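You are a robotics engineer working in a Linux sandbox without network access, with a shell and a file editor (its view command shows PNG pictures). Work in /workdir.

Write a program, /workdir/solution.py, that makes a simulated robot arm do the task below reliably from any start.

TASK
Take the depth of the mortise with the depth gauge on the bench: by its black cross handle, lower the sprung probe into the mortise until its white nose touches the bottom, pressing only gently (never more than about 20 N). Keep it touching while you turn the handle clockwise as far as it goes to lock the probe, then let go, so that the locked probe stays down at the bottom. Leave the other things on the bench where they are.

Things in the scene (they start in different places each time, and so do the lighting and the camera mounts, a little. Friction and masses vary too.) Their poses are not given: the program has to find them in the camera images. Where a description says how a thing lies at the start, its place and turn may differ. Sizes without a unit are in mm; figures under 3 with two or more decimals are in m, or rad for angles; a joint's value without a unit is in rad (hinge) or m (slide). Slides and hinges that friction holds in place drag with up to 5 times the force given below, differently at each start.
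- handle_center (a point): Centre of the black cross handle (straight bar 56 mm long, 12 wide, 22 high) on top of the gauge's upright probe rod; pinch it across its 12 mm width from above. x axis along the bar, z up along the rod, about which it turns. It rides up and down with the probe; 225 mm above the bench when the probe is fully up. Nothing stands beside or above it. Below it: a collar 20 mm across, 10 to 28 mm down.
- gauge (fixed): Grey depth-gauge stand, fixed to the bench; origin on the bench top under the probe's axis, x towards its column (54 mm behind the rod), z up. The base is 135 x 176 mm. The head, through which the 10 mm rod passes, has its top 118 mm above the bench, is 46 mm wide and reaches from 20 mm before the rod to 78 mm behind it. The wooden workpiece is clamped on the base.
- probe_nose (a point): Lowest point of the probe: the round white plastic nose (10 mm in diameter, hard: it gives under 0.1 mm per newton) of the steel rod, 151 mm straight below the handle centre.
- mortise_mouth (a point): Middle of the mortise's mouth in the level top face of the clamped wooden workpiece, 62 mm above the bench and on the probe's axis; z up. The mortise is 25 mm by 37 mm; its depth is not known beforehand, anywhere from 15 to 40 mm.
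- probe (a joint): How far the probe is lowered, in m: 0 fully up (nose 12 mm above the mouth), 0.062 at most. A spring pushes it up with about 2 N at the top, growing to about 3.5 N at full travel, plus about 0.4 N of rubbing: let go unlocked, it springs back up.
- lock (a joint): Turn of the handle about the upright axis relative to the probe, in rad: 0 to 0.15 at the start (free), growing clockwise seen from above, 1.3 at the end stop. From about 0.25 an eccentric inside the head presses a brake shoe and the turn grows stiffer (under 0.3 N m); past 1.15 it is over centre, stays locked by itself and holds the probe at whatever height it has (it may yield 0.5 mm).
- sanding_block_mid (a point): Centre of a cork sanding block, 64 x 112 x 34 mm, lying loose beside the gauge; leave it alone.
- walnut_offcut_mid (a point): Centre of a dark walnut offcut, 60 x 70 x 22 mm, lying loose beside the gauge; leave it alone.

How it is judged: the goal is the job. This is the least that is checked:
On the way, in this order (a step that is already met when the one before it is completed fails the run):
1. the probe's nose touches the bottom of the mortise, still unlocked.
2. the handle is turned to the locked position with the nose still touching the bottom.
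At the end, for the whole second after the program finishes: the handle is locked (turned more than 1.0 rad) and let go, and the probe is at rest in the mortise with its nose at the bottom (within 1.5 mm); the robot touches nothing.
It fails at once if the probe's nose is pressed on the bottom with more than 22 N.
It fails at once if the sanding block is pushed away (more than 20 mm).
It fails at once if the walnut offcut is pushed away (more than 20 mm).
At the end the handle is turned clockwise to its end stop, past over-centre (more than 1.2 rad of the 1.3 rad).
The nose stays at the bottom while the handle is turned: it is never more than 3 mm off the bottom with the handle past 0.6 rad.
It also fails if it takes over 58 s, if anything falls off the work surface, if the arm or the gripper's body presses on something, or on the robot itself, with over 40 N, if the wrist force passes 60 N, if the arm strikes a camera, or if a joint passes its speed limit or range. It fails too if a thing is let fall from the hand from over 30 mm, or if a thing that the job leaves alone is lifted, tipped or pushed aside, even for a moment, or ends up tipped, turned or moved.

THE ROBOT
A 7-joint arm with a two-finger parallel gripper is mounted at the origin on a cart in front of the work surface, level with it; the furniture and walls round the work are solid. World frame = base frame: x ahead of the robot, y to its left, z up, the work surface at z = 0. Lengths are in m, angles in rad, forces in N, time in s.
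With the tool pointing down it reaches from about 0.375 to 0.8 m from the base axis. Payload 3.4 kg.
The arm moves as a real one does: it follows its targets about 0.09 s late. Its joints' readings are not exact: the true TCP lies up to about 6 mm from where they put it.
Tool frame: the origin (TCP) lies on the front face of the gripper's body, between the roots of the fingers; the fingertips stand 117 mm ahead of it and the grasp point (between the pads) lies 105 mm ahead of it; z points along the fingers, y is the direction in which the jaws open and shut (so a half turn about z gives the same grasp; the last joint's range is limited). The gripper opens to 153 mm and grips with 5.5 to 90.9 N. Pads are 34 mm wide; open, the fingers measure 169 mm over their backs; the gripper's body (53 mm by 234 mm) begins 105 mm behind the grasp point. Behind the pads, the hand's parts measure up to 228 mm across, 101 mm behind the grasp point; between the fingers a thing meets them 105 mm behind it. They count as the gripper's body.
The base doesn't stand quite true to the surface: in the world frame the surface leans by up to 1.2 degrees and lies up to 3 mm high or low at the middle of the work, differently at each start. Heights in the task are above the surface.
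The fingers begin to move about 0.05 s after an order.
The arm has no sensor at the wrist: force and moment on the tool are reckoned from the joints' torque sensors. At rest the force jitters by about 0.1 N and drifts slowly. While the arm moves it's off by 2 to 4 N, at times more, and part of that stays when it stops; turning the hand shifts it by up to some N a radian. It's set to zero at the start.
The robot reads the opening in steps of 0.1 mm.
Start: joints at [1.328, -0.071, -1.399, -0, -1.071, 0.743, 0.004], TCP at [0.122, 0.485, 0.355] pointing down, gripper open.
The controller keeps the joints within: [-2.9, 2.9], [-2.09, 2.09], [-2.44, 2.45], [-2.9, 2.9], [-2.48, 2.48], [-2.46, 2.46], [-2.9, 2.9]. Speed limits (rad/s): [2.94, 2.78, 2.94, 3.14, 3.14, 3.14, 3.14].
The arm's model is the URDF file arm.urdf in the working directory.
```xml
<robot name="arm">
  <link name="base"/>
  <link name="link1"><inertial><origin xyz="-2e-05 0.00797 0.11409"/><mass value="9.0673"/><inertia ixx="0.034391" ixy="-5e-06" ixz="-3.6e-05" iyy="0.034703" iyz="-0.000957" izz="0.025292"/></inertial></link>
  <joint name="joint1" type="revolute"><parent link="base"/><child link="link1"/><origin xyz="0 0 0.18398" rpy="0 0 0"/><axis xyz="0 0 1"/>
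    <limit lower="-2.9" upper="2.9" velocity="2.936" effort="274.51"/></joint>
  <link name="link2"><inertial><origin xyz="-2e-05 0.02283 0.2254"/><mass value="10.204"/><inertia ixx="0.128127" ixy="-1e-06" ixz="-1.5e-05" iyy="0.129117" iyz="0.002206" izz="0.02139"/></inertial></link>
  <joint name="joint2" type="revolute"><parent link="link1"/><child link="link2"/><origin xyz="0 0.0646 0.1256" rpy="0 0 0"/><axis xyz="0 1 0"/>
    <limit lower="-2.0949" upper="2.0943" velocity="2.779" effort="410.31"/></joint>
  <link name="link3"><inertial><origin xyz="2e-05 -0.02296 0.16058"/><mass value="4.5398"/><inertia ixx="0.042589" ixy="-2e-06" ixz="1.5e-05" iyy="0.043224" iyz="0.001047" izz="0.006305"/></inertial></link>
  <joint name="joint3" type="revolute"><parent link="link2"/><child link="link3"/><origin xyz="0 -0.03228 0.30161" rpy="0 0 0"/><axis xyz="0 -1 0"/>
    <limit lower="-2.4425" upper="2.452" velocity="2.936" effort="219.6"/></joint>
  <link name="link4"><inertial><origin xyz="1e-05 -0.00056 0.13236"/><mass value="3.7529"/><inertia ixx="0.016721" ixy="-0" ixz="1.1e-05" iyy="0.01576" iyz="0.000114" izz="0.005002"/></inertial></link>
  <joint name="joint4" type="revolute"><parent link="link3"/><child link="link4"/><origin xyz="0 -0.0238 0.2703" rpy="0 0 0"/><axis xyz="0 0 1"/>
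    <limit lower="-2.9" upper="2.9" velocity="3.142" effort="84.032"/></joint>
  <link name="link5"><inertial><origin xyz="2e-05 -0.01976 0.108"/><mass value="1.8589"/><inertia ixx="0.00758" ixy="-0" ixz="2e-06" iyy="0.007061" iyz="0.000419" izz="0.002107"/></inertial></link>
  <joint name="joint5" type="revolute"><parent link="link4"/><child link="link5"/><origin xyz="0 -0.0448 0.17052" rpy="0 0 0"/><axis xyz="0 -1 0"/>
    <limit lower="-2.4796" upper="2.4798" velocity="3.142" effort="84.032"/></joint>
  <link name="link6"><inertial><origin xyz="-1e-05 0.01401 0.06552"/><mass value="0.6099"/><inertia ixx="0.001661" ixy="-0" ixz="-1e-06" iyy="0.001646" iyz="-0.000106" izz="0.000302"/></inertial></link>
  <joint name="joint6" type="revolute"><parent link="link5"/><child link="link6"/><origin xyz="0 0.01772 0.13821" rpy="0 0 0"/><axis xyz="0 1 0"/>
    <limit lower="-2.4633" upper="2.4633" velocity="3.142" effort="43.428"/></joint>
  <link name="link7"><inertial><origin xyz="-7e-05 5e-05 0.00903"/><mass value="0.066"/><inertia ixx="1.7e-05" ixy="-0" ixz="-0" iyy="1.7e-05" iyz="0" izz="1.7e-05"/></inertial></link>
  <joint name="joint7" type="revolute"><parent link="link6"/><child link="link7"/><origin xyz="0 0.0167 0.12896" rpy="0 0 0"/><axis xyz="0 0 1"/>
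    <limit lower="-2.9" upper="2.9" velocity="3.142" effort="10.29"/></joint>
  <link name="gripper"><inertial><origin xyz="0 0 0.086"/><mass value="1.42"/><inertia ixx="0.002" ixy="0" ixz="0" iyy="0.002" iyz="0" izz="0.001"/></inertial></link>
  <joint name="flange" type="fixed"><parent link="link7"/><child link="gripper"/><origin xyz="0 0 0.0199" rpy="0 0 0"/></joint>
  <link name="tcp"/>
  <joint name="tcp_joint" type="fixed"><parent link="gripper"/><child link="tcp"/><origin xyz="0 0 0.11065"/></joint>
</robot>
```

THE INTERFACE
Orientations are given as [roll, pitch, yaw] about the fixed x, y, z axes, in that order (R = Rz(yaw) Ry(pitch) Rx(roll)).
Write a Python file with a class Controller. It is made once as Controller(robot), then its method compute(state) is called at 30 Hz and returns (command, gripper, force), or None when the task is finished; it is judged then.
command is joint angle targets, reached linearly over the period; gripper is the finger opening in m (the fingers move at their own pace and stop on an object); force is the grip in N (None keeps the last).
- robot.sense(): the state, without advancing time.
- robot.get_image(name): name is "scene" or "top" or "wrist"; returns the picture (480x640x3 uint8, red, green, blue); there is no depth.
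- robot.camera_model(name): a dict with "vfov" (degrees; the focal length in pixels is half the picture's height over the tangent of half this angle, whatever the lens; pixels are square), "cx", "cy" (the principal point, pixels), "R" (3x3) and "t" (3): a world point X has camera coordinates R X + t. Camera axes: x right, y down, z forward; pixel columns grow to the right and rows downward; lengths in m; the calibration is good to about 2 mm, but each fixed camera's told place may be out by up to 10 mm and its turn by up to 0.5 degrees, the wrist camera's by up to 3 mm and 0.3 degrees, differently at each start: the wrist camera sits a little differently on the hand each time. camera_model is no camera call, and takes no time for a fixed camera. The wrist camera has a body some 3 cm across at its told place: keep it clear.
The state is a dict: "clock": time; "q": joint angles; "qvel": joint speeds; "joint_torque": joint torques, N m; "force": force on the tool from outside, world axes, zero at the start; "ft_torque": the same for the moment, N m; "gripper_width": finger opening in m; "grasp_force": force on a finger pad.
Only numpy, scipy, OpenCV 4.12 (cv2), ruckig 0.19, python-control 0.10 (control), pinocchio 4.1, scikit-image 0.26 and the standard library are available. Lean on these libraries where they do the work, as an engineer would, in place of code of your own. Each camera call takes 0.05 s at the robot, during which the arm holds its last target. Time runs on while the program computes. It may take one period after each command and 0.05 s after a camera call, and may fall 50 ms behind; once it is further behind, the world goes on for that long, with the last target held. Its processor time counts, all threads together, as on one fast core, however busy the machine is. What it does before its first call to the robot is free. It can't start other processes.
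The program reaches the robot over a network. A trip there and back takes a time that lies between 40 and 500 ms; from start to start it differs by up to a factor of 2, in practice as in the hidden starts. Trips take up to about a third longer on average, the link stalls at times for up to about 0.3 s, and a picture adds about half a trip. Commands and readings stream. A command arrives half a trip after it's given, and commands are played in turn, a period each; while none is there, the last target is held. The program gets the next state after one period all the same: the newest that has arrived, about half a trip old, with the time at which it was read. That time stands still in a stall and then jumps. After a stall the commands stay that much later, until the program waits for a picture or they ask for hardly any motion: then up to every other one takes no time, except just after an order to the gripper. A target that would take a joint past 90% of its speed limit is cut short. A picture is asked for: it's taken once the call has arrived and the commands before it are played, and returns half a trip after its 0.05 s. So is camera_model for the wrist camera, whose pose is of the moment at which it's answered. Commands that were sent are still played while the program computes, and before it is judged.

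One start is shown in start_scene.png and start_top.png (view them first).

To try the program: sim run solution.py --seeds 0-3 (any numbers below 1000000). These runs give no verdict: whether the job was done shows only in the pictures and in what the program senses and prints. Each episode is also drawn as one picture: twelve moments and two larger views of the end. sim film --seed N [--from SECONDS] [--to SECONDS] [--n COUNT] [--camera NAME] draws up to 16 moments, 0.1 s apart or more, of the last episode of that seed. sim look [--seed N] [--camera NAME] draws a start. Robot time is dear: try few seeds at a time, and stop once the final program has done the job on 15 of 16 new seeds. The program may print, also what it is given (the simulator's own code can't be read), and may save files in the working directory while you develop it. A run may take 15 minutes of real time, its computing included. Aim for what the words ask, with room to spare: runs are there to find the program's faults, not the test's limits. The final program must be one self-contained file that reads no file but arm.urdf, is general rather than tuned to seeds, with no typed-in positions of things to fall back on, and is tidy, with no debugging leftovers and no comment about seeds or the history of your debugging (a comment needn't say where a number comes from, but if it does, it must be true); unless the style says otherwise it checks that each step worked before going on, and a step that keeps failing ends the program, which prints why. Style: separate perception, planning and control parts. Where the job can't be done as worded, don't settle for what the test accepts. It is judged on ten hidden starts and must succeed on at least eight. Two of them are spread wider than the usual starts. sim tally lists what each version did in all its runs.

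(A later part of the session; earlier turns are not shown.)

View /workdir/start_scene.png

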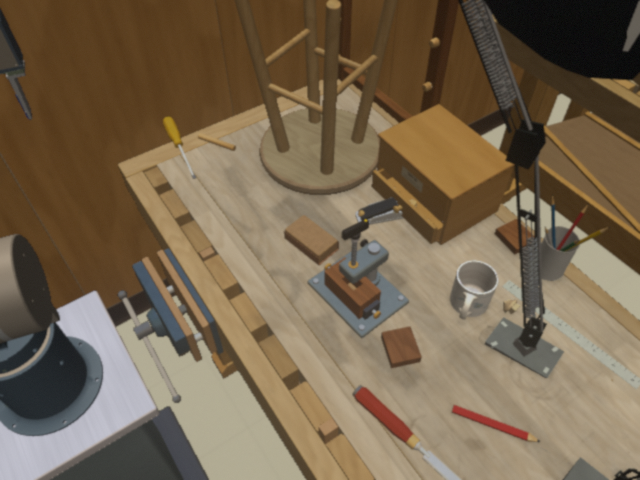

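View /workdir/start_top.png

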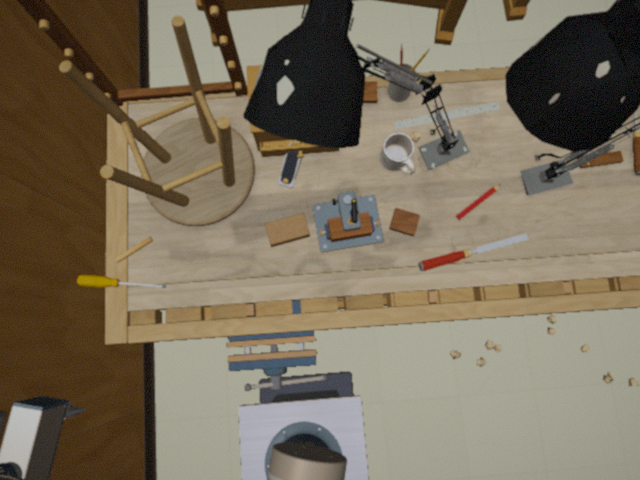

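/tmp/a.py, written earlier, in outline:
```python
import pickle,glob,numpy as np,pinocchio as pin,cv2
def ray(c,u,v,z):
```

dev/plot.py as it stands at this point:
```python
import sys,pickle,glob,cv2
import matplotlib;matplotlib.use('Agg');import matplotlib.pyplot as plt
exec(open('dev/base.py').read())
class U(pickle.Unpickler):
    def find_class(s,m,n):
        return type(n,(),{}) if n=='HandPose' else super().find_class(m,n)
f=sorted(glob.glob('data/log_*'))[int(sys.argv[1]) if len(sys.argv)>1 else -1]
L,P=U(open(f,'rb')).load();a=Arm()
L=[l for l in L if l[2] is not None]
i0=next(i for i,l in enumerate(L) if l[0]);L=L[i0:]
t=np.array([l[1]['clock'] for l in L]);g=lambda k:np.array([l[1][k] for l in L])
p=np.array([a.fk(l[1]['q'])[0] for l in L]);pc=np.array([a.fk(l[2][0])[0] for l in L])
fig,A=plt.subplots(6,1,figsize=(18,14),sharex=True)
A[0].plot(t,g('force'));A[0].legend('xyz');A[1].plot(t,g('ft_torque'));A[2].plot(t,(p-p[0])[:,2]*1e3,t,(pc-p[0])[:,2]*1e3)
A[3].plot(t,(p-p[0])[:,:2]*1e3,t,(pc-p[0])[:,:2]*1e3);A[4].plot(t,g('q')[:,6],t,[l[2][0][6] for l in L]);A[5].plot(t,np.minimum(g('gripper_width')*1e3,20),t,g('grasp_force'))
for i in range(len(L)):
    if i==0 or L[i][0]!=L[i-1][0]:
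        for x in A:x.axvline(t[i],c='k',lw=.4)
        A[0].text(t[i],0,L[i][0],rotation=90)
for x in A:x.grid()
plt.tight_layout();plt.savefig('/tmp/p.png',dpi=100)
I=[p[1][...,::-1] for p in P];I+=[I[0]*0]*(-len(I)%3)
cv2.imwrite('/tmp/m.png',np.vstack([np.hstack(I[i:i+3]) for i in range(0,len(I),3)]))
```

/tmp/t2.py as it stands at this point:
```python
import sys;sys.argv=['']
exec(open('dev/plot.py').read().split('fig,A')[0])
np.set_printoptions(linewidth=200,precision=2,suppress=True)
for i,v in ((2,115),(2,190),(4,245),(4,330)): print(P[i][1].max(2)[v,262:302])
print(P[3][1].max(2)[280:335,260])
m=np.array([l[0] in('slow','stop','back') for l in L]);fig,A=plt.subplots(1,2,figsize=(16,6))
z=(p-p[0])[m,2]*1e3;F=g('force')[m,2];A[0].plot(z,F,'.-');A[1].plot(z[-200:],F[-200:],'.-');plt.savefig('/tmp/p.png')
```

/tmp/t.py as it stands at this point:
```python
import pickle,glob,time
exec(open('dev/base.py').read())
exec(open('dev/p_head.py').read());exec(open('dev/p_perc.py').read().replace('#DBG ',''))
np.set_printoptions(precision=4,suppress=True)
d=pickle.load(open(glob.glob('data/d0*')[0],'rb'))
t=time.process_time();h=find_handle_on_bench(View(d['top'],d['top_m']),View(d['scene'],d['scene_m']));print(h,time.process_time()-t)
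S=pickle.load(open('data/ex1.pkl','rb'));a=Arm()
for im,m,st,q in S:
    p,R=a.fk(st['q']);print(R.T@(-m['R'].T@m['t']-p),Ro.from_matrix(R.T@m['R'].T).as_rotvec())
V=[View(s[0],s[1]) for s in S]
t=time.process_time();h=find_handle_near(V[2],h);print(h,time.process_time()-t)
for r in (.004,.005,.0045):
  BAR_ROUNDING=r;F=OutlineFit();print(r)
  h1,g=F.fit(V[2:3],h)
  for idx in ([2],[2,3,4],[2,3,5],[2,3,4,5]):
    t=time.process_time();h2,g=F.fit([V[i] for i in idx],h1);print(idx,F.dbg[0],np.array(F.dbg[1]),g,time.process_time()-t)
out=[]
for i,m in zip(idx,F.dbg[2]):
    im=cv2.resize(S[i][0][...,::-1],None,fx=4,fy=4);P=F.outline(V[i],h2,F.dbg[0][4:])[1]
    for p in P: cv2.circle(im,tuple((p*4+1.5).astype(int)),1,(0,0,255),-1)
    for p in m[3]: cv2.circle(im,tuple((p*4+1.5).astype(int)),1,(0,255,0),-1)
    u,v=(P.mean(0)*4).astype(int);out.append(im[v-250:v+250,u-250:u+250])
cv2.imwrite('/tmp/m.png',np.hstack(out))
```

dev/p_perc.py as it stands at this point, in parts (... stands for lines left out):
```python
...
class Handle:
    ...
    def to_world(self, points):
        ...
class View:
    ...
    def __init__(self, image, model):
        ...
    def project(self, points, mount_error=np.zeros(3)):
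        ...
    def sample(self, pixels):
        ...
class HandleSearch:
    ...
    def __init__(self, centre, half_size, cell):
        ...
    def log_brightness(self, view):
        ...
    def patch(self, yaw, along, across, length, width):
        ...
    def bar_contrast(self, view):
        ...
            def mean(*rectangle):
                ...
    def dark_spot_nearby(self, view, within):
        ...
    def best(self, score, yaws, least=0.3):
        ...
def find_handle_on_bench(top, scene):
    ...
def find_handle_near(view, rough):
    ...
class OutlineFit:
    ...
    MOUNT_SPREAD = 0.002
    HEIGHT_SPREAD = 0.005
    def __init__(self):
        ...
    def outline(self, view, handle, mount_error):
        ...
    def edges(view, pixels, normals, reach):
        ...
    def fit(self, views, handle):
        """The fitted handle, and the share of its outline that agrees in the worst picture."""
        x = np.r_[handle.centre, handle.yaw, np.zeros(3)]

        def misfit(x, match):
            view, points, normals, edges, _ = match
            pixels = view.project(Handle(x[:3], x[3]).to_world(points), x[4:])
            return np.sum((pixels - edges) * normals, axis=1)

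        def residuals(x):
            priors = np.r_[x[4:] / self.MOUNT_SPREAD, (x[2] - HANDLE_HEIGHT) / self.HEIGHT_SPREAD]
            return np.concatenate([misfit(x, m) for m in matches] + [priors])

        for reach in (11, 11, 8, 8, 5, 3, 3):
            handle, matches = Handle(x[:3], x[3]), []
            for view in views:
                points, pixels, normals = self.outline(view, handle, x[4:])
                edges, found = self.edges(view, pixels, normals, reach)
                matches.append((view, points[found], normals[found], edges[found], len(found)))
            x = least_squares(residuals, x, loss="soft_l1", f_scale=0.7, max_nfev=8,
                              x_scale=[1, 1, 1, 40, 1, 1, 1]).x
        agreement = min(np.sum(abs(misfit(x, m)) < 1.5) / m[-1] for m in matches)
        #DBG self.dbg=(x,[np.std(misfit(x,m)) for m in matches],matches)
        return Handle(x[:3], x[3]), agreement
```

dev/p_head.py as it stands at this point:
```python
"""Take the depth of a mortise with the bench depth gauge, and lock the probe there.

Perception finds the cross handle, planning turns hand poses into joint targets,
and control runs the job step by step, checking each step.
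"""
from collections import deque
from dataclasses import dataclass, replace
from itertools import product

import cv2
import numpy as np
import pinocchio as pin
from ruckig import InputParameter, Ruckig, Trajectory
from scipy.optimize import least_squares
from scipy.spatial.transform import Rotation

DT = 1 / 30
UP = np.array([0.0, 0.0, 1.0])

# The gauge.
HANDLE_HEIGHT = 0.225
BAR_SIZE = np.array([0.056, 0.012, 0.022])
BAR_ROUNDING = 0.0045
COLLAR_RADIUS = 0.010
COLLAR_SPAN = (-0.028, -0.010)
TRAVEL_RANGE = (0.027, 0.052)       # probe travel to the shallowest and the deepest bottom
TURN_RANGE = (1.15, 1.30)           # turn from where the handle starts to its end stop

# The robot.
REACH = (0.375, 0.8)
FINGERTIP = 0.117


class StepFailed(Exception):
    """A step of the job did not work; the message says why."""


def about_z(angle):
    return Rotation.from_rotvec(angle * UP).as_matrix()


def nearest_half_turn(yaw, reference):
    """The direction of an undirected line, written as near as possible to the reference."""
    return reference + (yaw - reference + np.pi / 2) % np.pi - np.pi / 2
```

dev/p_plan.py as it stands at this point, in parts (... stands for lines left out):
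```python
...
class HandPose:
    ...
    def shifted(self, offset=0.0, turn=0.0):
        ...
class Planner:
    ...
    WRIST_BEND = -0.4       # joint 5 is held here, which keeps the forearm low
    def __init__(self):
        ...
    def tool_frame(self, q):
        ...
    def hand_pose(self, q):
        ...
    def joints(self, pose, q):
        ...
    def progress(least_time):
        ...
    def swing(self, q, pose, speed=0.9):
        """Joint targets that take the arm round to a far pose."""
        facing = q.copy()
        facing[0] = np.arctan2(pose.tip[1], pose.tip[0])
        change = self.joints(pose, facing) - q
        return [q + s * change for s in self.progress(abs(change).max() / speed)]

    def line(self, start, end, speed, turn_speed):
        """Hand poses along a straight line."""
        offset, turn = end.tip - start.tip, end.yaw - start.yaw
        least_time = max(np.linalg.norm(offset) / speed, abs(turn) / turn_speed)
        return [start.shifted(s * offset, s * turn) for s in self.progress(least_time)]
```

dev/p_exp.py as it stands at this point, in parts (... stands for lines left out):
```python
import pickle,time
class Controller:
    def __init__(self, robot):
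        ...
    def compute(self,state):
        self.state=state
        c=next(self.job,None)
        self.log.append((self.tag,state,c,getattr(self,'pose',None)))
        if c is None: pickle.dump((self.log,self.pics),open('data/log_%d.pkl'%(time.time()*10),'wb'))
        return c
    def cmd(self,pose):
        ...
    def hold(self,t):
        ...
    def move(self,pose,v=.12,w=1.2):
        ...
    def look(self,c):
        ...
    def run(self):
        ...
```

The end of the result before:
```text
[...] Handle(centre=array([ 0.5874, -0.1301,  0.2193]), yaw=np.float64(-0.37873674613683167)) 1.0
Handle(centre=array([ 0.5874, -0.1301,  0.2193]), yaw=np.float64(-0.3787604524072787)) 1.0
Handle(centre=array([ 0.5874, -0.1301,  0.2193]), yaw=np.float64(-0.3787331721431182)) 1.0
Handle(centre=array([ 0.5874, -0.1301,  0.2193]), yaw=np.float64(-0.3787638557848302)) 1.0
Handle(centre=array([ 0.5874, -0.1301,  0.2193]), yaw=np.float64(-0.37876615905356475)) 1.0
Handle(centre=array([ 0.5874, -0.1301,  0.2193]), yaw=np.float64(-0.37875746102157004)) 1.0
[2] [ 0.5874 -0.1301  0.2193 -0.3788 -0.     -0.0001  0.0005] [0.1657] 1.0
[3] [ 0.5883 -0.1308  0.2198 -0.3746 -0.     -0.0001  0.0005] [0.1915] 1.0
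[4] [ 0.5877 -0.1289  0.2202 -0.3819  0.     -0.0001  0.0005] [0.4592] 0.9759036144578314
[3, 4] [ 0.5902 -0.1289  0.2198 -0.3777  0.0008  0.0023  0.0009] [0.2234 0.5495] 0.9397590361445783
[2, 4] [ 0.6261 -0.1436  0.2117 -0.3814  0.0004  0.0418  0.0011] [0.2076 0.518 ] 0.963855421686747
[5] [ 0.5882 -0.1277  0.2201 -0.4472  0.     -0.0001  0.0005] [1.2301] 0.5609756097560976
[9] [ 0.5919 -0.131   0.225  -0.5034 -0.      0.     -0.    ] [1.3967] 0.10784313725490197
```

```bash
cd /workdir; cat > /tmp/t4.py <<'E'
import sys;sys.argv=['']
exec(open('dev/plot.py').read().split('i0=')[0])
np.set_printoptions(precision=2,suppress=True,linewidth=200)
t=np.array([l[1]['clock'] for l in L])
for i in range(len(L)):
    if 3.5<t[i]<8.3 and (i%3==0 or t[i]-t[i-1]>.1 or t[i+1]-t[i]>.1): print(i,round(t[i],2),(L[i][1]['q']-L[i][2][0])*1e3,a.fk(L[i][1]['q'])[0]*1e3,a.fk(L[i][2][0])[0]*1e3)
E
python /tmp/t4.py
```

```text
76 3.75 [ 0.44 -0.23 -0.23 -0.04 -0.02  0.15  1.17] [ 532.07 -114.08  381.91] [ 532.13 -114.32  381.92]
78 3.82 [ 0.35 -1.9  -0.72 -0.04 -0.01  1.26  9.36] [ 532.07 -114.19  381.95] [ 532.65 -114.49  381.32]
81 3.92 [ 0.7  -9.8  -3.33 -0.04 -0.    6.49 48.  ] [ 532.06 -114.27  381.98] [ 535.06 -115.28  378.53]
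84 4.02 [  1.58 -25.12  -8.56  -0.04  -0.01  16.47 118.41] [ 532.09 -114.32  382.05] [ 539.71 -116.81  373.15]
87 4.11 [  2.7  -44.86 -15.5   -0.04  -0.01  28.76 203.25] [ 532.99 -114.64  381.38] [ 546.38 -119.    365.45]
90 4.21 [  3.52 -60.13 -21.7   -0.04  -0.01  36.79 268.4 ] [ 536.38 -115.72  377.95] [ 553.87 -121.46  356.79]
93 4.32 [  3.72 -65.96 -25.35  -0.04  -0.    39.   291.15] [ 542.5  -117.72  370.88] [ 561.4  -123.93  348.08]
96 4.4 [  3.89 -71.74 -29.36  -0.04  -0.    41.38 317.01] [ 548.48 -119.7   363.71] [ 568.89 -126.39  339.42]
99 4.5 [  3.56 -68.76 -29.94  -0.04  -0.    38.83 304.4 ] [ 556.07 -122.23  354.49] [ 575.56 -128.58  331.72]
102 4.6 [  2.92 -58.81 -26.81  -0.04  -0.    32.52 258.57] [ 563.63 -124.73  345.51] [ 580.21 -130.11  326.34]
105 4.72 [  1.77 -37.29 -17.55  -0.04  -0.    20.6  163.91] [ 572.09 -127.52  335.61] [ 582.63 -130.9   323.55]
108 4.82 [  0.79 -17.83  -8.56  -0.04  -0.    10.85  83.75] [ 577.89 -129.45  328.61] [ 583.2  -131.09  322.88]
111 4.92 [ 0.13 -4.32 -2.16 -0.04 -0.    4.31 28.34] [ 581.47 -130.64  324.22] [ 583.21 -131.09  322.87]
114 5.02 [-0.11  0.65  0.27 -0.04 -0.    1.52  5.38] [ 582.89 -131.1   322.64] [ 583.21 -131.09  322.87]
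117 5.12 [-0.11  0.47  0.37 -0.04  0.01  0.79  0.67] [ 583.11 -131.15  322.8 ] [ 583.21 -131.09  322.87]
119 5.18 [-0.11 -0.05  0.36 -0.04  0.01  0.57  0.02] [ 583.15 -131.16  323.11] [ 583.21 -131.09  322.87]
120 5.61 [-0.11 -0.59  0.21 -0.04  0.01  0.04 -1.13] [ 583.25 -131.18  323.37] [ 583.22 -131.09  322.89]
123 5.7 [ -0.17  -0.9   -0.77  -0.04   0.01  -0.53 -17.55] [ 583.22 -131.17  323.29] [ 583.33 -131.08  323.19]
126 5.81 [ -0.32  -1.83  -3.42  -0.04   0.01  -2.17 -66.34] [ 583.2  -131.16  323.24] [ 583.67 -131.06  324.09]
129 5.89 [  -0.59   -3.43   -7.8    -0.04    0.01   -4.95 -144.96] [ 583.2  -131.17  323.24] [ 584.24 -131.02  325.64]
132 6.01 [  -0.95   -4.99  -13.16   -0.04    0.     -8.64 -221.76] [ 583.33 -131.2   323.16] [ 585.   -130.98  327.68]
135 6.1 [  -1.32   -6.11  -16.89   -0.04    0.01  -11.06 -282.37] [ 583.67 -131.27  323.89] [ 585.81 -130.92  329.86]
138 6.2 [  -1.7    -6.63  -18.15   -0.04    0.01  -11.87 -306.94] [ 584.31 -131.41  325.66] [ 586.62 -130.87  332.04]
141 6.31 [  -1.95   -6.55  -17.52   -0.04    0.01  -11.71 -301.83] [ 585.24 -131.55  328.15] [ 587.43 -130.82  334.2 ]
144 6.4 [  -1.97   -6.48  -17.1    -0.04    0.01  -11.58 -297.73] [ 586.05 -131.54  330.26] [ 588.14 -130.77  336.12]
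147 6.51 [  -1.79   -5.39  -14.13   -0.04    0.01   -9.72 -241.98] [ 586.94 -131.48  332.63] [ 588.64 -130.74  337.45]
150 6.6 [  -1.57   -4.02  -10.5    -0.04    0.01   -7.5  -176.08] [ 587.68 -131.43  334.56] [ 588.89 -130.72  338.13]
153 6.7 [ -1.29  -2.23  -5.69  -0.04   0.01  -4.73 -93.22] [ 588.41 -131.4   336.39] [ 588.95 -130.72  338.3 ]
156 6.81 [ -1.08  -0.88  -2.05  -0.04   0.01  -2.62 -30.51] [ 588.91 -131.38  337.66] [ 588.95 -130.72  338.3 ]
159 6.9 [-0.98 -0.39 -0.82 -0.04  0.01 -1.66 -7.15] [ 589.02 -131.35  338.07] [ 588.95 -130.72  338.3 ]
162 7.01 [-0.7  -0.27 -0.66 -0.04  0.01 -0.88 -0.77] [ 588.9  -131.15  338.09] [ 588.95 -130.72  338.3 ]
164 7.07 [-0.52 -0.25 -0.65 -0.04  0.01 -0.66 -0.23] [ 588.87 -131.03  338.08] [ 588.95 -130.71  338.29]
165 7.49 [-0.03 -0.03 -0.   -0.04  0.   -0.04 -0.08] [ 588.96 -130.74  338.28] [ 588.96 -130.7   338.26]
168 7.59 [-0.37 -0.06  0.82 -0.04  0.    0.85 -1.2 ] [ 588.95 -130.73  338.28] [ 589.   -130.5   337.78]
171 7.69 [-1.2  -0.17  2.79 -0.04  0.01  2.94 -3.88] [ 588.96 -130.73  338.28] [ 589.12 -130.01  336.59]
174 7.79 [-1.98 -0.28  4.93 -0.04  0.01  5.22 -6.26] [ 588.97 -130.65  338.27] [ 589.25 -129.47  335.28]
177 7.89 [-1.96 -0.32  5.73 -0.04  0.01  6.07 -6.08] [ 589.05 -130.33  338.  ] [ 589.32 -129.17  334.53]
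180 7.98 [-1.3  -0.26  4.19 -0.04  0.01  4.02 -4.05] [ 589.26 -129.92  336.97] [ 589.33 -129.12  334.42]
183 8.08 [-0.29 -0.05  1.11 -0.04  0.01  1.55 -1.31] [ 589.2  -129.28  335.08] [ 589.33 -129.12  334.42]
186 8.19 [ 0.15  0.13 -0.41 -0.04  0.01  0.49 -0.17] [ 589.12 -129.    334.11] [ 589.33 -129.12  334.42]
189 8.29 [ 0.15  0.13 -0.43 -0.04  0.01  0.23 -0.  ] [ 589.18 -129.    334.1 ] [ 589.33 -129.12  334.42]
```

```bash
cd /workdir; python - <<'E'
s=open('dev/p_perc.py').read()
s=s.replace("""        x = np.r_[handle.centre, handle.yaw, np.zeros(3)]
""","""        x = np.r_[handle.centre, handle.yaw, np.zeros(3)]
        height = handle.centre[2]
""").replace("(x[2] - HANDLE_HEIGHT) / self","(x[2] - height) / self")
open('dev/p_perc.py','w').write(s)
s=open('dev/p_head.py').read()
s=s.replace("from collections import deque\n","").replace("dataclass, replace","dataclass").replace("DT = 1 / 30","cv2.setNumThreads(1)\n\nDT = 1 / 30")
s=s.replace("TRAVEL_RANGE =","NOSE_ABOVE_MOUTH = 0.012\nTRAVEL_RANGE =").replace("FINGERTIP = 0.117\n","FINGERTIP = 0.117                   # ahead of the TCP\nFLANGE_TO_FINGERTIP = 0.228         # lever from a side load on the fingers to the sensed moment\n")
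open('dev/p_head.py','w').write(s)
E
cat > dev/p_ctrl.py <<'E'
# ------------------------------------------------------------------- control

class Arm:
    """Motion primitives. Each is a generator that yields one command a period."""

    SIDE_DEADBAND = 1.0     # N
    SIDE_GAIN = 6e-5        # m/s per N; low enough to stay stable over a slow link
    SIDE_SPEED = 5e-4

    def __init__(self, robot):
        self.robot, self.planner = robot, Planner()
        self.state = self.q = self.pose = self.camera = None
        self.opening, self.grip = 0.153, None
        self.unloaded_moment = None     # while set, the hand gives way to side loads

    def measured_pose(self):
        return self.planner.hand_pose(self.state["q"])

    def command(self):
        return self.q, self.opening, self.grip

    def give_way(self):
        """This period's sideways step away from the load on the fingers."""
        if self.unloaded_moment is None:
            return np.zeros(3)
        load = np.cross(UP, self.state["ft_torque"] - self.unloaded_moment) / FLANGE_TO_FINGERTIP
        size = max(np.linalg.norm(load), self.SIDE_DEADBAND)
        return load / size * min(self.SIDE_GAIN * (size - self.SIDE_DEADBAND), self.SIDE_SPEED) * DT

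    def step(self, offset=0.0, turn=0.0):
        self.pose = self.pose.shifted(offset + self.give_way(), turn)
        self.q = self.planner.joints(self.pose, self.q)
        return self.command()

    def swing_to(self, pose):
        for self.q in self.planner.swing(self.q, pose):
            yield self.command()
        self.pose = pose

    def move_to(self, pose, speed=0.1, turn_speed=1.2):
        for offset, turn in self.planner.line(self.pose, pose, speed, turn_speed):
            yield self.step(offset, turn)

    def wait_until(self, condition, timeout):
        """Stays put until the condition holds; returns whether it did."""
        for _ in range(round(timeout / DT)):
            yield self.step()
            if condition():
                return True
        return False

    def wait(self, seconds):
        yield from self.wait_until(lambda: False, seconds)

    def settle(self):
        arrived = yield from self.wait_until(lambda: abs(self.state["q"] - self.q).max() < 0.002, 3.0)
        if not arrived:
            raise StepFailed("the arm did not get to its target")
        yield from self.wait(0.2)

    def fixed_view(self, name):
        return View(self.robot.get_image(name), self.robot.camera_model(name))

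    def learn_camera_mount(self):
        """Notes the wrist camera's pose on the hand; the arm must be still."""
        model = self.robot.camera_model("wrist")
        tool = self.planner.tool_frame(self.robot.sense()["q"])
        self.camera = model, pin.SE3(np.array(model["R"]), np.array(model["t"])) * tool

    def wrist_view(self):
        image = self.robot.get_image("wrist")
        model, mount = self.camera
        pose = mount * self.planner.tool_frame(self.robot.sense()["q"]).inverse()
        return View(image, {**model, "R": pose.rotation.copy(), "t": pose.translation.copy()})


class Controller:
    """The job: find the handle, pinch it, feel for the bottom, lock the probe, let go, check."""

    TRIES = 3
    LEAST_AGREEMENT = 0.65
    TIP_BELOW_CENTRE = 0.003    # leaves the fingertips 7 mm above the collar
    LOOKING_OPENING = 0.11
    # The light grip lets the bar slide between the pads before the nose can be pressed too hard.
    LOWERING_GRIP = 7.0
    TURNING_GRIP = 25.0
    FEELING_SPEED = 0.0022
    MOST_LEAD = 0.0018          # how far the target may run ahead of the hand while feeling
    CONTACT_RISE = 3.0          # N, within CONTACT_SPAN of travel: far steeper than sensor drift
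    CONTACT_SPAN = 0.0005
    PRESS_BAND = (2.5, 13.0)    # N on the nose while the handle is turned
    STOP_TORQUE_RISE = 0.25     # N m over the brake's drag

    def __init__(self, robot):
        self.arm, self.outline = Arm(robot), OutlineFit()
        self.job = self.run()

    def compute(self, state):
        self.arm.state = state
        return next(self.job, None)

    def run(self):
        arm = self.arm
        arm.q = np.array(arm.state["q"])
        try:
            handle = yield from self.locate_handle()
            yield from self.pinch(handle)
            top = arm.measured_pose()
            bottom, free_force = yield from self.lower_to_bottom(top)
            stop = yield from self.turn_to_stop(top, free_force)
            yield from self.let_go()
            yield from self.check_locked(handle, stop)
            yield from arm.move_to(arm.pose.shifted(0.03 * UP))
            yield from arm.settle()
            depth = top.tip[2] - bottom - NOSE_ABOVE_MOUTH
            print(f"Probe locked at the bottom; the mortise is about {depth * 1000:.1f} mm deep.")
        except StepFailed as reason:
            print(f"Stopped: {reason}.")
            arm.opening = self.LOOKING_OPENING
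            for _ in range(round(1 / DT)):
                yield arm.command()

    def retry(self, attempt, failure):
        """Runs a step until it gives a result."""
        for _ in range(self.TRIES):
            result = yield from attempt()
            if result is not None:
                return result
        raise StepFailed(failure)

    def fitted(self, views, guess):
        handle, agreement = self.outline.fit(views, guess)
        #DBG print('fit',len(views),np.round(self.outline.dbg[0]*1e3,1),np.round(self.outline.dbg[1],2),round(agreement,2))
        return handle if agreement > self.LEAST_AGREEMENT else None

    def locate_handle(self):
        """Finds the handle from afar, then from near by, then from between the open fingers."""
        arm = self.arm

        def from_afar():
            yield arm.command()
            return find_handle_on_bench(arm.fixed_view("top"), arm.fixed_view("scene"))

        def from_near_by():
            yield from arm.move_to(HandPose(stand_off, handle.yaw))
            yield from arm.settle()
            view = arm.wrist_view()
            guess = find_handle_near(view, handle)
            return guess and self.fitted([view], guess)

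        def from_between_fingers():
            views = []
            for turn in (1.0, 0.0):
                yield from arm.move_to(HandPose(handle.centre, handle.yaw + turn))
                yield from arm.settle()
                views.append(arm.wrist_view())
            return self.fitted(views, handle)

        arm.learn_camera_mount()
        handle = yield from self.retry(from_afar, "the fixed cameras do not show the handle")
        #DBG print(handle)
        outwards = np.r_[handle.centre[:2], 0] / np.linalg.norm(handle.centre[:2])
        stand_off = handle.centre - 0.07 * outwards + 0.04 * UP
        arm.opening = self.LOOKING_OPENING
        yield from arm.swing_to(HandPose(stand_off, handle.yaw))
        handle = yield from self.retry(from_near_by, "the wrist camera does not show the handle")
        return (yield from self.retry(from_between_fingers, "the handle's outline does not fit"))

    def pinch(self, handle):
        arm = self.arm

        def holding():
            return (abs(arm.state["gripper_width"] - BAR_SIZE[1]) < 0.0015
                    and arm.state["grasp_force"] > self.LOWERING_GRIP / 2)

        def attempt():
            arm.opening, arm.grip, arm.unloaded_moment = 0.03, self.LOWERING_GRIP, None
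            yield from arm.move_to(HandPose(handle.centre - self.TIP_BELOW_CENTRE * UP, handle.yaw))
            yield from arm.wait_until(lambda: abs(arm.state["gripper_width"] - 0.03) < 0.002, 2.0)
            yield from arm.settle()
            arm.opening, arm.unloaded_moment = 0.0, np.array(arm.state["ft_torque"])
            return (yield from arm.wait_until(holding, 3.0)) or None

        #DBG self.tag='pinch'
        yield from self.retry(attempt, "the fingers did not close on the handle")
        yield from arm.wait(0.2)

    def lower_to_bottom(self, top):
        """Returns the fingertips' height at first touch and the force sensed just before it."""
        arm = self.arm

        def attempt():
            height, free_force = yield from self.feel_for_bottom(top)
            #DBG self.tag='confirm'
            yield from arm.wait(0.7)
            press = arm.state["force"][2] - free_force
            #DBG print('press',round(press,1),'free',round(free_force,1),'t',arm.state['clock'])
            return (height, free_force) if press > self.CONTACT_RISE else None

        #DBG self.tag='fast'
        yield from arm.move_to(arm.pose.shifted(-(TRAVEL_RANGE[0] - 0.004) * UP), speed=0.014)
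        #DBG self.tag='slow'
        return (yield from self.retry(attempt, "the nose does not stay pressed on the bottom"))

    def feel_for_bottom(self, top):
        """Creeps down until the force climbs steeply with the hand's measured height."""
        arm = self.arm
        heights, forces = [], []
        for _ in range(round(24 / DT)):
            height, force = arm.measured_pose().tip[2], arm.state["force"][2]
            travel = top.tip[2] - height
            if travel > TRAVEL_RANGE[1] + 0.005:
                break
            if travel > TRAVEL_RANGE[0] - 0.003:
                heights.append(height)
                forces.append(force)
                recent = np.flatnonzero(np.array(heights) < height + self.CONTACT_SPAN)[0]
                free_force = min(forces[max(recent - 1, 0):])
                if force - free_force > self.CONTACT_RISE:
                    return height, free_force
            room = self.MOST_LEAD - (height - arm.pose.tip[2])
            yield arm.step(-np.clip(room, 0, self.FEELING_SPEED * DT) * UP)
        raise StepFailed("no bottom was felt within the mortise's possible depth")

    def turn_to_stop(self, top, free_force):
        """Turns clockwise, nose pressed, until the end stop is felt; returns the hand's pose there."""
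        arm = self.arm
        pressed_height = arm.pose.tip[2]

        def keep_pressed():
            press, given = arm.state["force"][2] - free_force, arm.pose.tip[2] - pressed_height
            down = press < self.PRESS_BAND[0] and given > -0.0008
            up = press > self.PRESS_BAND[1] and given < 0.0008
            return (int(up) - int(down)) * 0.0006 * DT * UP

        #DBG self.tag='grip'
        arm.grip = self.TURNING_GRIP
        if not (yield from arm.wait_until(lambda: arm.state["grasp_force"] > 0.8 * arm.grip, 2.0)):
            raise StepFailed("the grip on the handle did not tighten")
        #DBG self.tag='turn'
        drag = []
        for turn in arm.planner.feeling_turn(TURN_RANGE[0] - 0.05, TURN_RANGE[1] + 0.25):
            yield arm.step(keep_pressed(), -turn)
            hand, torque = arm.measured_pose(), arm.state["ft_torque"][2]
            if nearest_half_turn(top.yaw - hand.yaw, 0.7) < TURN_RANGE[0] - 0.05:
                drag.append(torque)
            elif torque > np.percentile(drag[-30:], 80) + self.STOP_TORQUE_RISE:
                #DBG print('stop',round(top.yaw-hand.yaw,3),'drag',round(np.percentile(drag[-30:], 80),2),'t',arm.state['clock'])
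                yield from arm.wait(0.3)
                return hand
        raise StepFailed("the handle's end stop was not felt")

    def let_go(self):
        arm = self.arm
        #DBG self.tag='open'
        arm.opening, arm.unloaded_moment = 0.08, None
        if not (yield from arm.wait_until(lambda: arm.state["gripper_width"] > 0.07, 3.0)):
            raise StepFailed("the fingers did not open")
        yield from arm.settle()

    def check_locked(self, start, stop):
        """Looks whether the handle has stayed down and turned where the hand left it."""
        expected = Handle(stop.tip + self.TIP_BELOW_CENTRE * UP, stop.yaw)

        def attempt():
            yield self.arm.command()
            return self.fitted([self.arm.wrist_view()], expected)

        handle = yield from self.retry(attempt, "the handle is not seen where it was left")
        turned = nearest_half_turn(start.yaw - handle.yaw, TURN_RANGE[0])
        #DBG print('turned',round(turned,3),'dz',round((handle.centre[2]-expected.centre[2])*1e3,1))
        if handle.centre[2] - expected.centre[2] > 0.007 or turned < TURN_RANGE[0] - 0.03:
            raise StepFailed("the handle did not stay locked")
E
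python - <<'E'
s=open('/workdir/dev/p_plan.py').read()
a=s.index('    def line(')
s=s[:a]+'''    def line(self, start, end, speed, turn_speed):
        """Each period's offset and turn along a straight line."""
        offset, turn = end.tip - start.tip, end.yaw - start.yaw
        least_time = max(np.linalg.norm(offset) / speed, abs(turn) / turn_speed)
        return [(s * offset, s * turn) for s in np.diff(self.progress(least_time), prepend=0)]

    @staticmethod
    def feeling_turn(free, most, fast=0.4, slow=0.12, acceleration=0.8):
        """Each period's turn: brisk over the angle known to be free, then slow."""
        angle = speed = 0.0
        while angle < most:
            braking = np.sqrt(slow ** 2 + 2 * acceleration * max(free - angle, 0))
            speed = min(speed + acceleration * DT, fast, braking)
            angle += speed * DT
            yield speed * DT


'''
open('/workdir/dev/p_plan.py','w').write(s)
E
cat > dev/p_log.py <<'E'


import pickle,time
_C=Controller
class Controller(_C):
    def __init__(s,robot):
        s.log=[];s.pics=[];s.tag=''
        class R:
            sense=staticmethod(robot.sense);camera_model=staticmethod(robot.camera_model)
            def get_image(_,c):
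                im=robot.get_image(c);s.pics.append((c,im,robot.sense() if c=='wrist' else robot.camera_model(c)));return im
        super().__init__(R())
    def compute(s,st):
        c=super().compute(st);s.log.append((s.tag,st,c,None))
        if c is None: pickle.dump((s.log,s.pics),open('data/log_%d.pkl'%(time.time()*10),'wb'))
        return c
E
cat > dev/build.sh <<'E'
cd /workdir
cat dev/p_head.py dev/p_perc.py dev/p_plan.py dev/p_ctrl.py | grep -v '#DBG' > solution.py
cat dev/p_head.py dev/p_perc.py dev/p_plan.py dev/p_ctrl.py dev/p_log.py | sed 's/#DBG //' > dev/dbg.py
E
sh dev/build.sh; sim run dev/dbg.py --seeds 3-4; python dev/plot.py -2; cp /tmp/p.png /tmp/p2.png; python dev/plot.py
```

View /tmp/p.png

View /tmp/p2.png

```text
seed 3: ran (30.24 s, 0.46 s of it while the program computed)
  peaks (forces smoothed over 0.04 s; joint_speed as a share of its limit): {'wrist_N': 16.33, 'joint_speed': 0.37}
  printed:
    Handle(centre=array([ 0.5015, -0.042 ,  0.225 ]), yaw=np.float64(0.0))
    fit 1 [ 5.006e+02 -3.270e+01  2.188e+02  6.940e+01  0.000e+00 -1.000e-01
      5.000e-01] [0.14] 1.0
    fit 2 [ 5.009e+02 -3.270e+01  2.191e+02  6.500e+01  1.000e-01  2.000e-01
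      0.000e+00] [0.25 0.49] 0.93
    press 6.3 free 3.6 t 21.1083
    stop 1.299 drag 0.21 t 26.275
    fit 1 [ 5.0150e+02 -3.2200e+01  1.7880e+02 -1.2307e+03  0.0000e+00  0.0000e+00
     -1.0000e-01] [0.4] 0.99
    turned 1.296 dz 0.4
    Probe locked at the bottom; the mortise is about 28.3 mm deep.
seed 4: ran (32.07 s, 0.45 s of it while the program computed)
  peaks (forces smoothed over 0.04 s; joint_speed as a share of its limit): {'wrist_N': 16.15, 'joint_speed': 0.37}
  printed:
    Handle(centre=array([0.4835, 0.021 , 0.225 ]), yaw=np.float64(-0.1745329251994332))
    fit 1 [ 4.904e+02  1.810e+01  2.223e+02 -6.480e+01 -0.000e+00 -1.000e-01
      3.000e-01] [0.19] 1.0
    fit 2 [ 4.899e+02  1.830e+01  2.222e+02 -6.050e+01  1.000e-01 -3.000e-01
     -0.000e+00] [0.28 0.56] 0.96
    press 6.5 free 5.4 t 23.575
    stop 1.242 drag 0.39 t 28.2417
    fit 1 [ 4.8930e+02  1.7500e+01  1.7610e+02 -1.2939e+03  0.0000e+00  0.0000e+00
     -2.0000e-01] [0.29] 0.99
    turned 1.233 dz 1.1
    Probe locked at the bottom; the mortise is about 34.7 mm deep.
seed 3 drawn, picture: /workdir/pics/film_5_3.png
seed 4 drawn, picture: /workdir/pics/film_5_4.png
2 run
```

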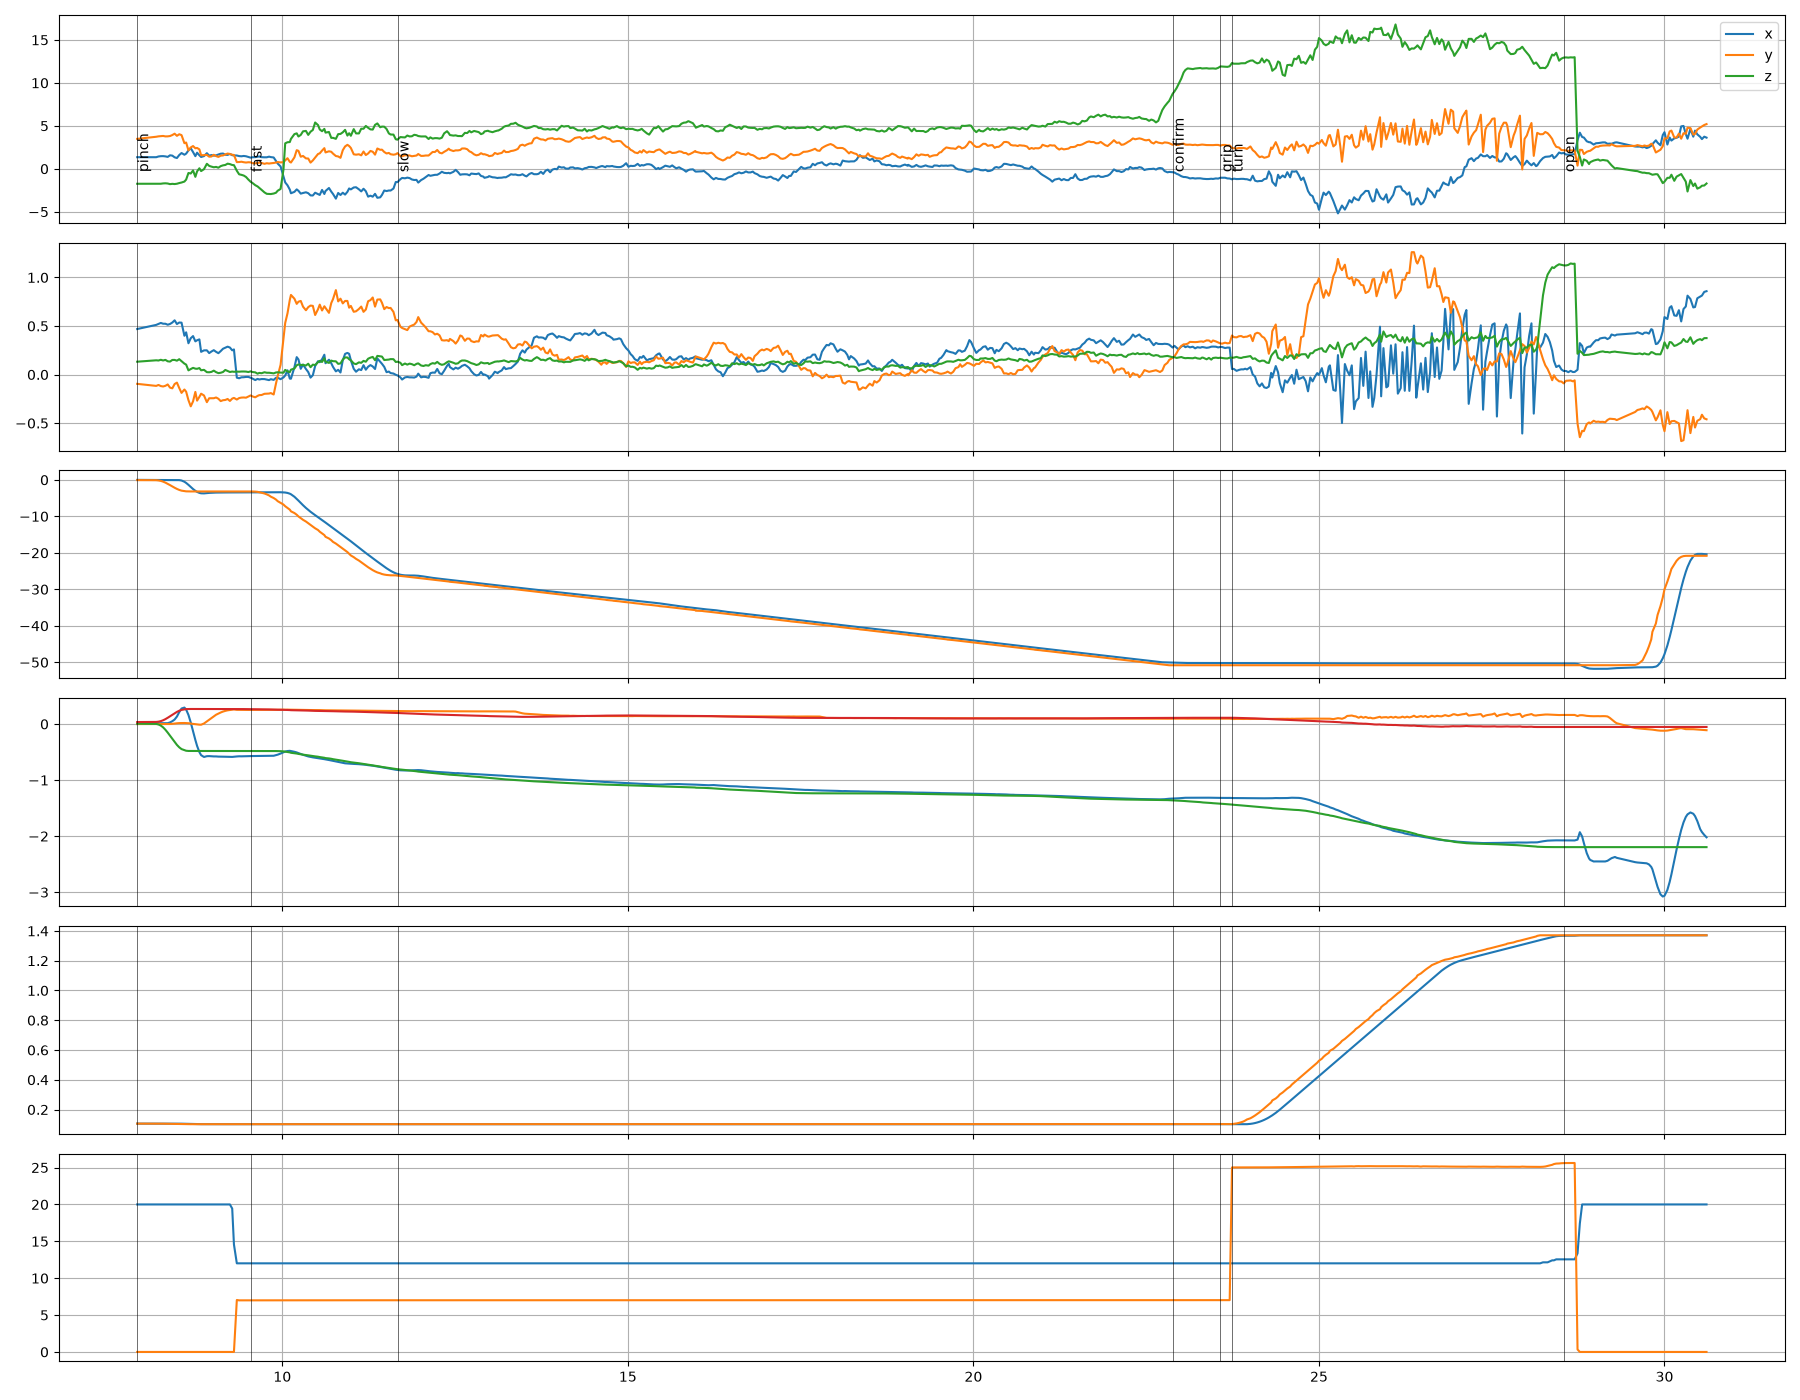

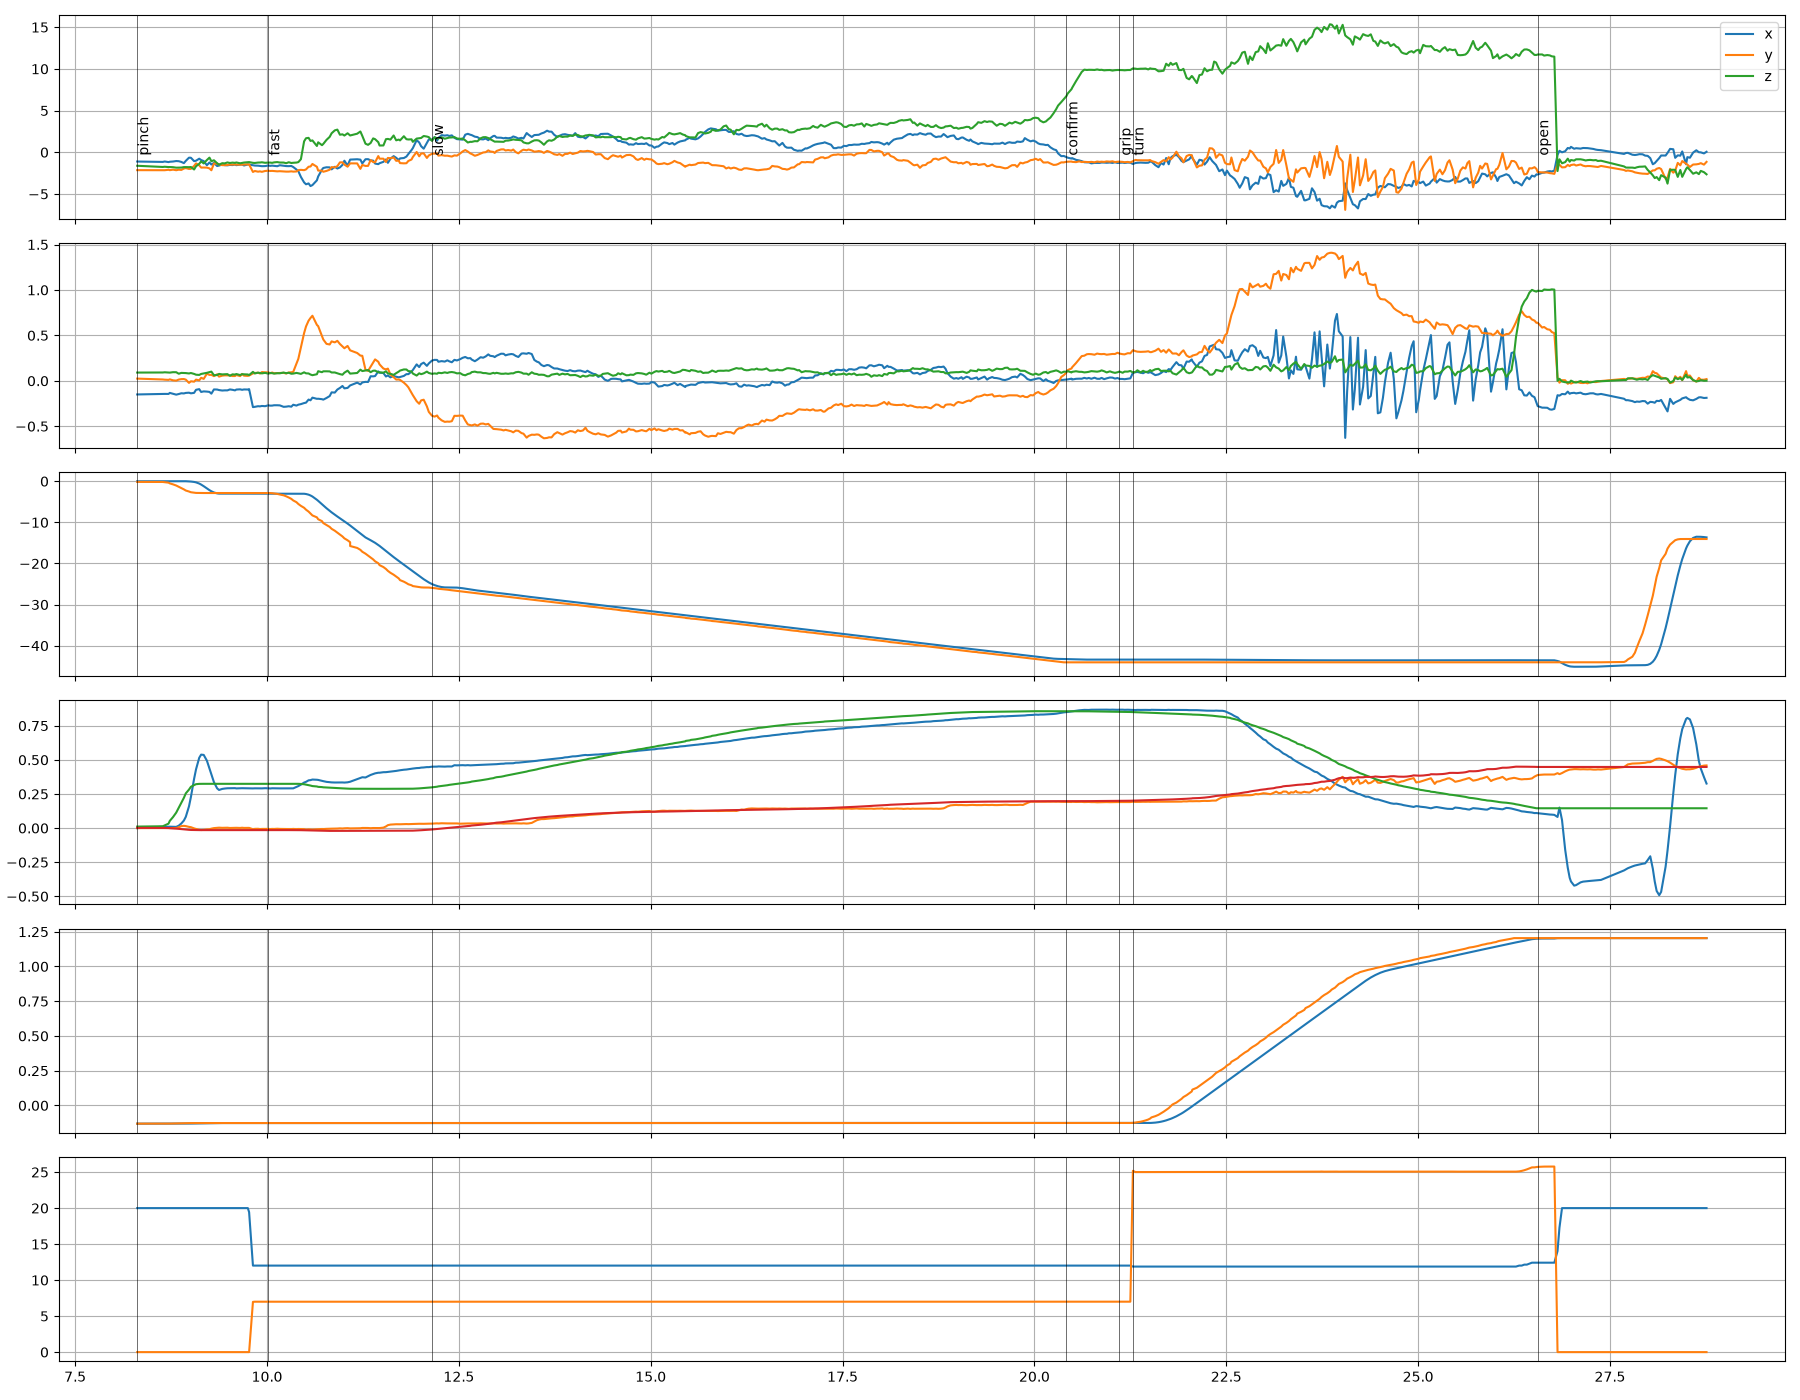

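```bash
cd /workdir; cp dev/dbg.py dev/ex3.py; cat >> dev/ex3.py <<'E'
    def turn_to_stop(s,top,free):
        arm=s.arm;s.tag='slip';z0=arm.measured_pose().tip[2]
        for i in range(420):
            yield arm.step(-.001*DT*UP)
            if arm.state['force'][2]-free>17: break
        print('slid',z0-arm.measured_pose().tip[2])
        yield from arm.move_to(arm.pose.shifted(.055*UP),.05)
        raise StepFailed('experiment')
E
sim run dev/ex3.py --seeds 3,5; cat > /tmp/t5.py <<'E'
import sys,matplotlib.pyplot as plt
fig,A=plt.subplots(1,2,figsize=(16,6))
for k in (0,1):
    sys.argv=['',str(k-2)];exec(open('dev/plot.py').read().split('fig,A')[0])
    m=np.array([l[0] in('slow','confirm','slip') for l in L]);A[k].plot((p-p[0])[m,2]*1e3,g('force')[m,2],'.-');A[k].grid()
plt.savefig('/tmp/p.png')
E
python /tmp/t5.py
```

View /tmp/p.png

```text
seed 3: ran (34.58 s, 0.46 s of it while the program computed)
  peaks (forces smoothed over 0.04 s; joint_speed as a share of its limit): {'wrist_N': 23.21, 'joint_speed': 0.37}
  printed:
    Handle(centre=array([ 0.5015, -0.042 ,  0.225 ]), yaw=np.float64(0.0))
    fit 1 [ 5.006e+02 -3.270e+01  2.188e+02  6.940e+01  0.000e+00 -1.000e-01
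      5.000e-01] [0.14] 1.0
    fit 2 [ 5.009e+02 -3.270e+01  2.191e+02  6.500e+01  1.000e-01  2.000e-01
      0.000e+00] [0.25 0.49] 0.93
    press 6.3 free 3.6 t 21.1083
    slid 0.007531526502605218
    Stopped: experiment.
seed 5: ran (37.22 s, 0.44 s of it while the program computed)
  peaks (forces smoothed over 0.04 s; joint_speed as a share of its limit): {'wrist_N': 21.08, 'joint_speed': 0.37}
  printed:
    Handle(centre=array([ 0.5105, -0.066 ,  0.225 ]), yaw=np.float64(-0.17453292519943298))
    fit 1 [ 5.143e+02 -6.830e+01  2.203e+02 -2.654e+02  0.000e+00 -1.000e-01
      5.000e-01] [0.51] 0.98
    fit 2 [ 5.123e+02 -6.650e+01  2.196e+02 -2.661e+02  9.000e-01 -2.000e+00
     -2.000e-01] [0.32 0.36] 0.99
    press 7.8 free 3.8 t 26.275
    slid 0.005549708835832001
    Stopped: experiment.
seed 3 drawn, picture: /workdir/pics/film_7_3.png
seed 5 drawn, picture: /workdir/pics/film_7_5.png
2 run
```

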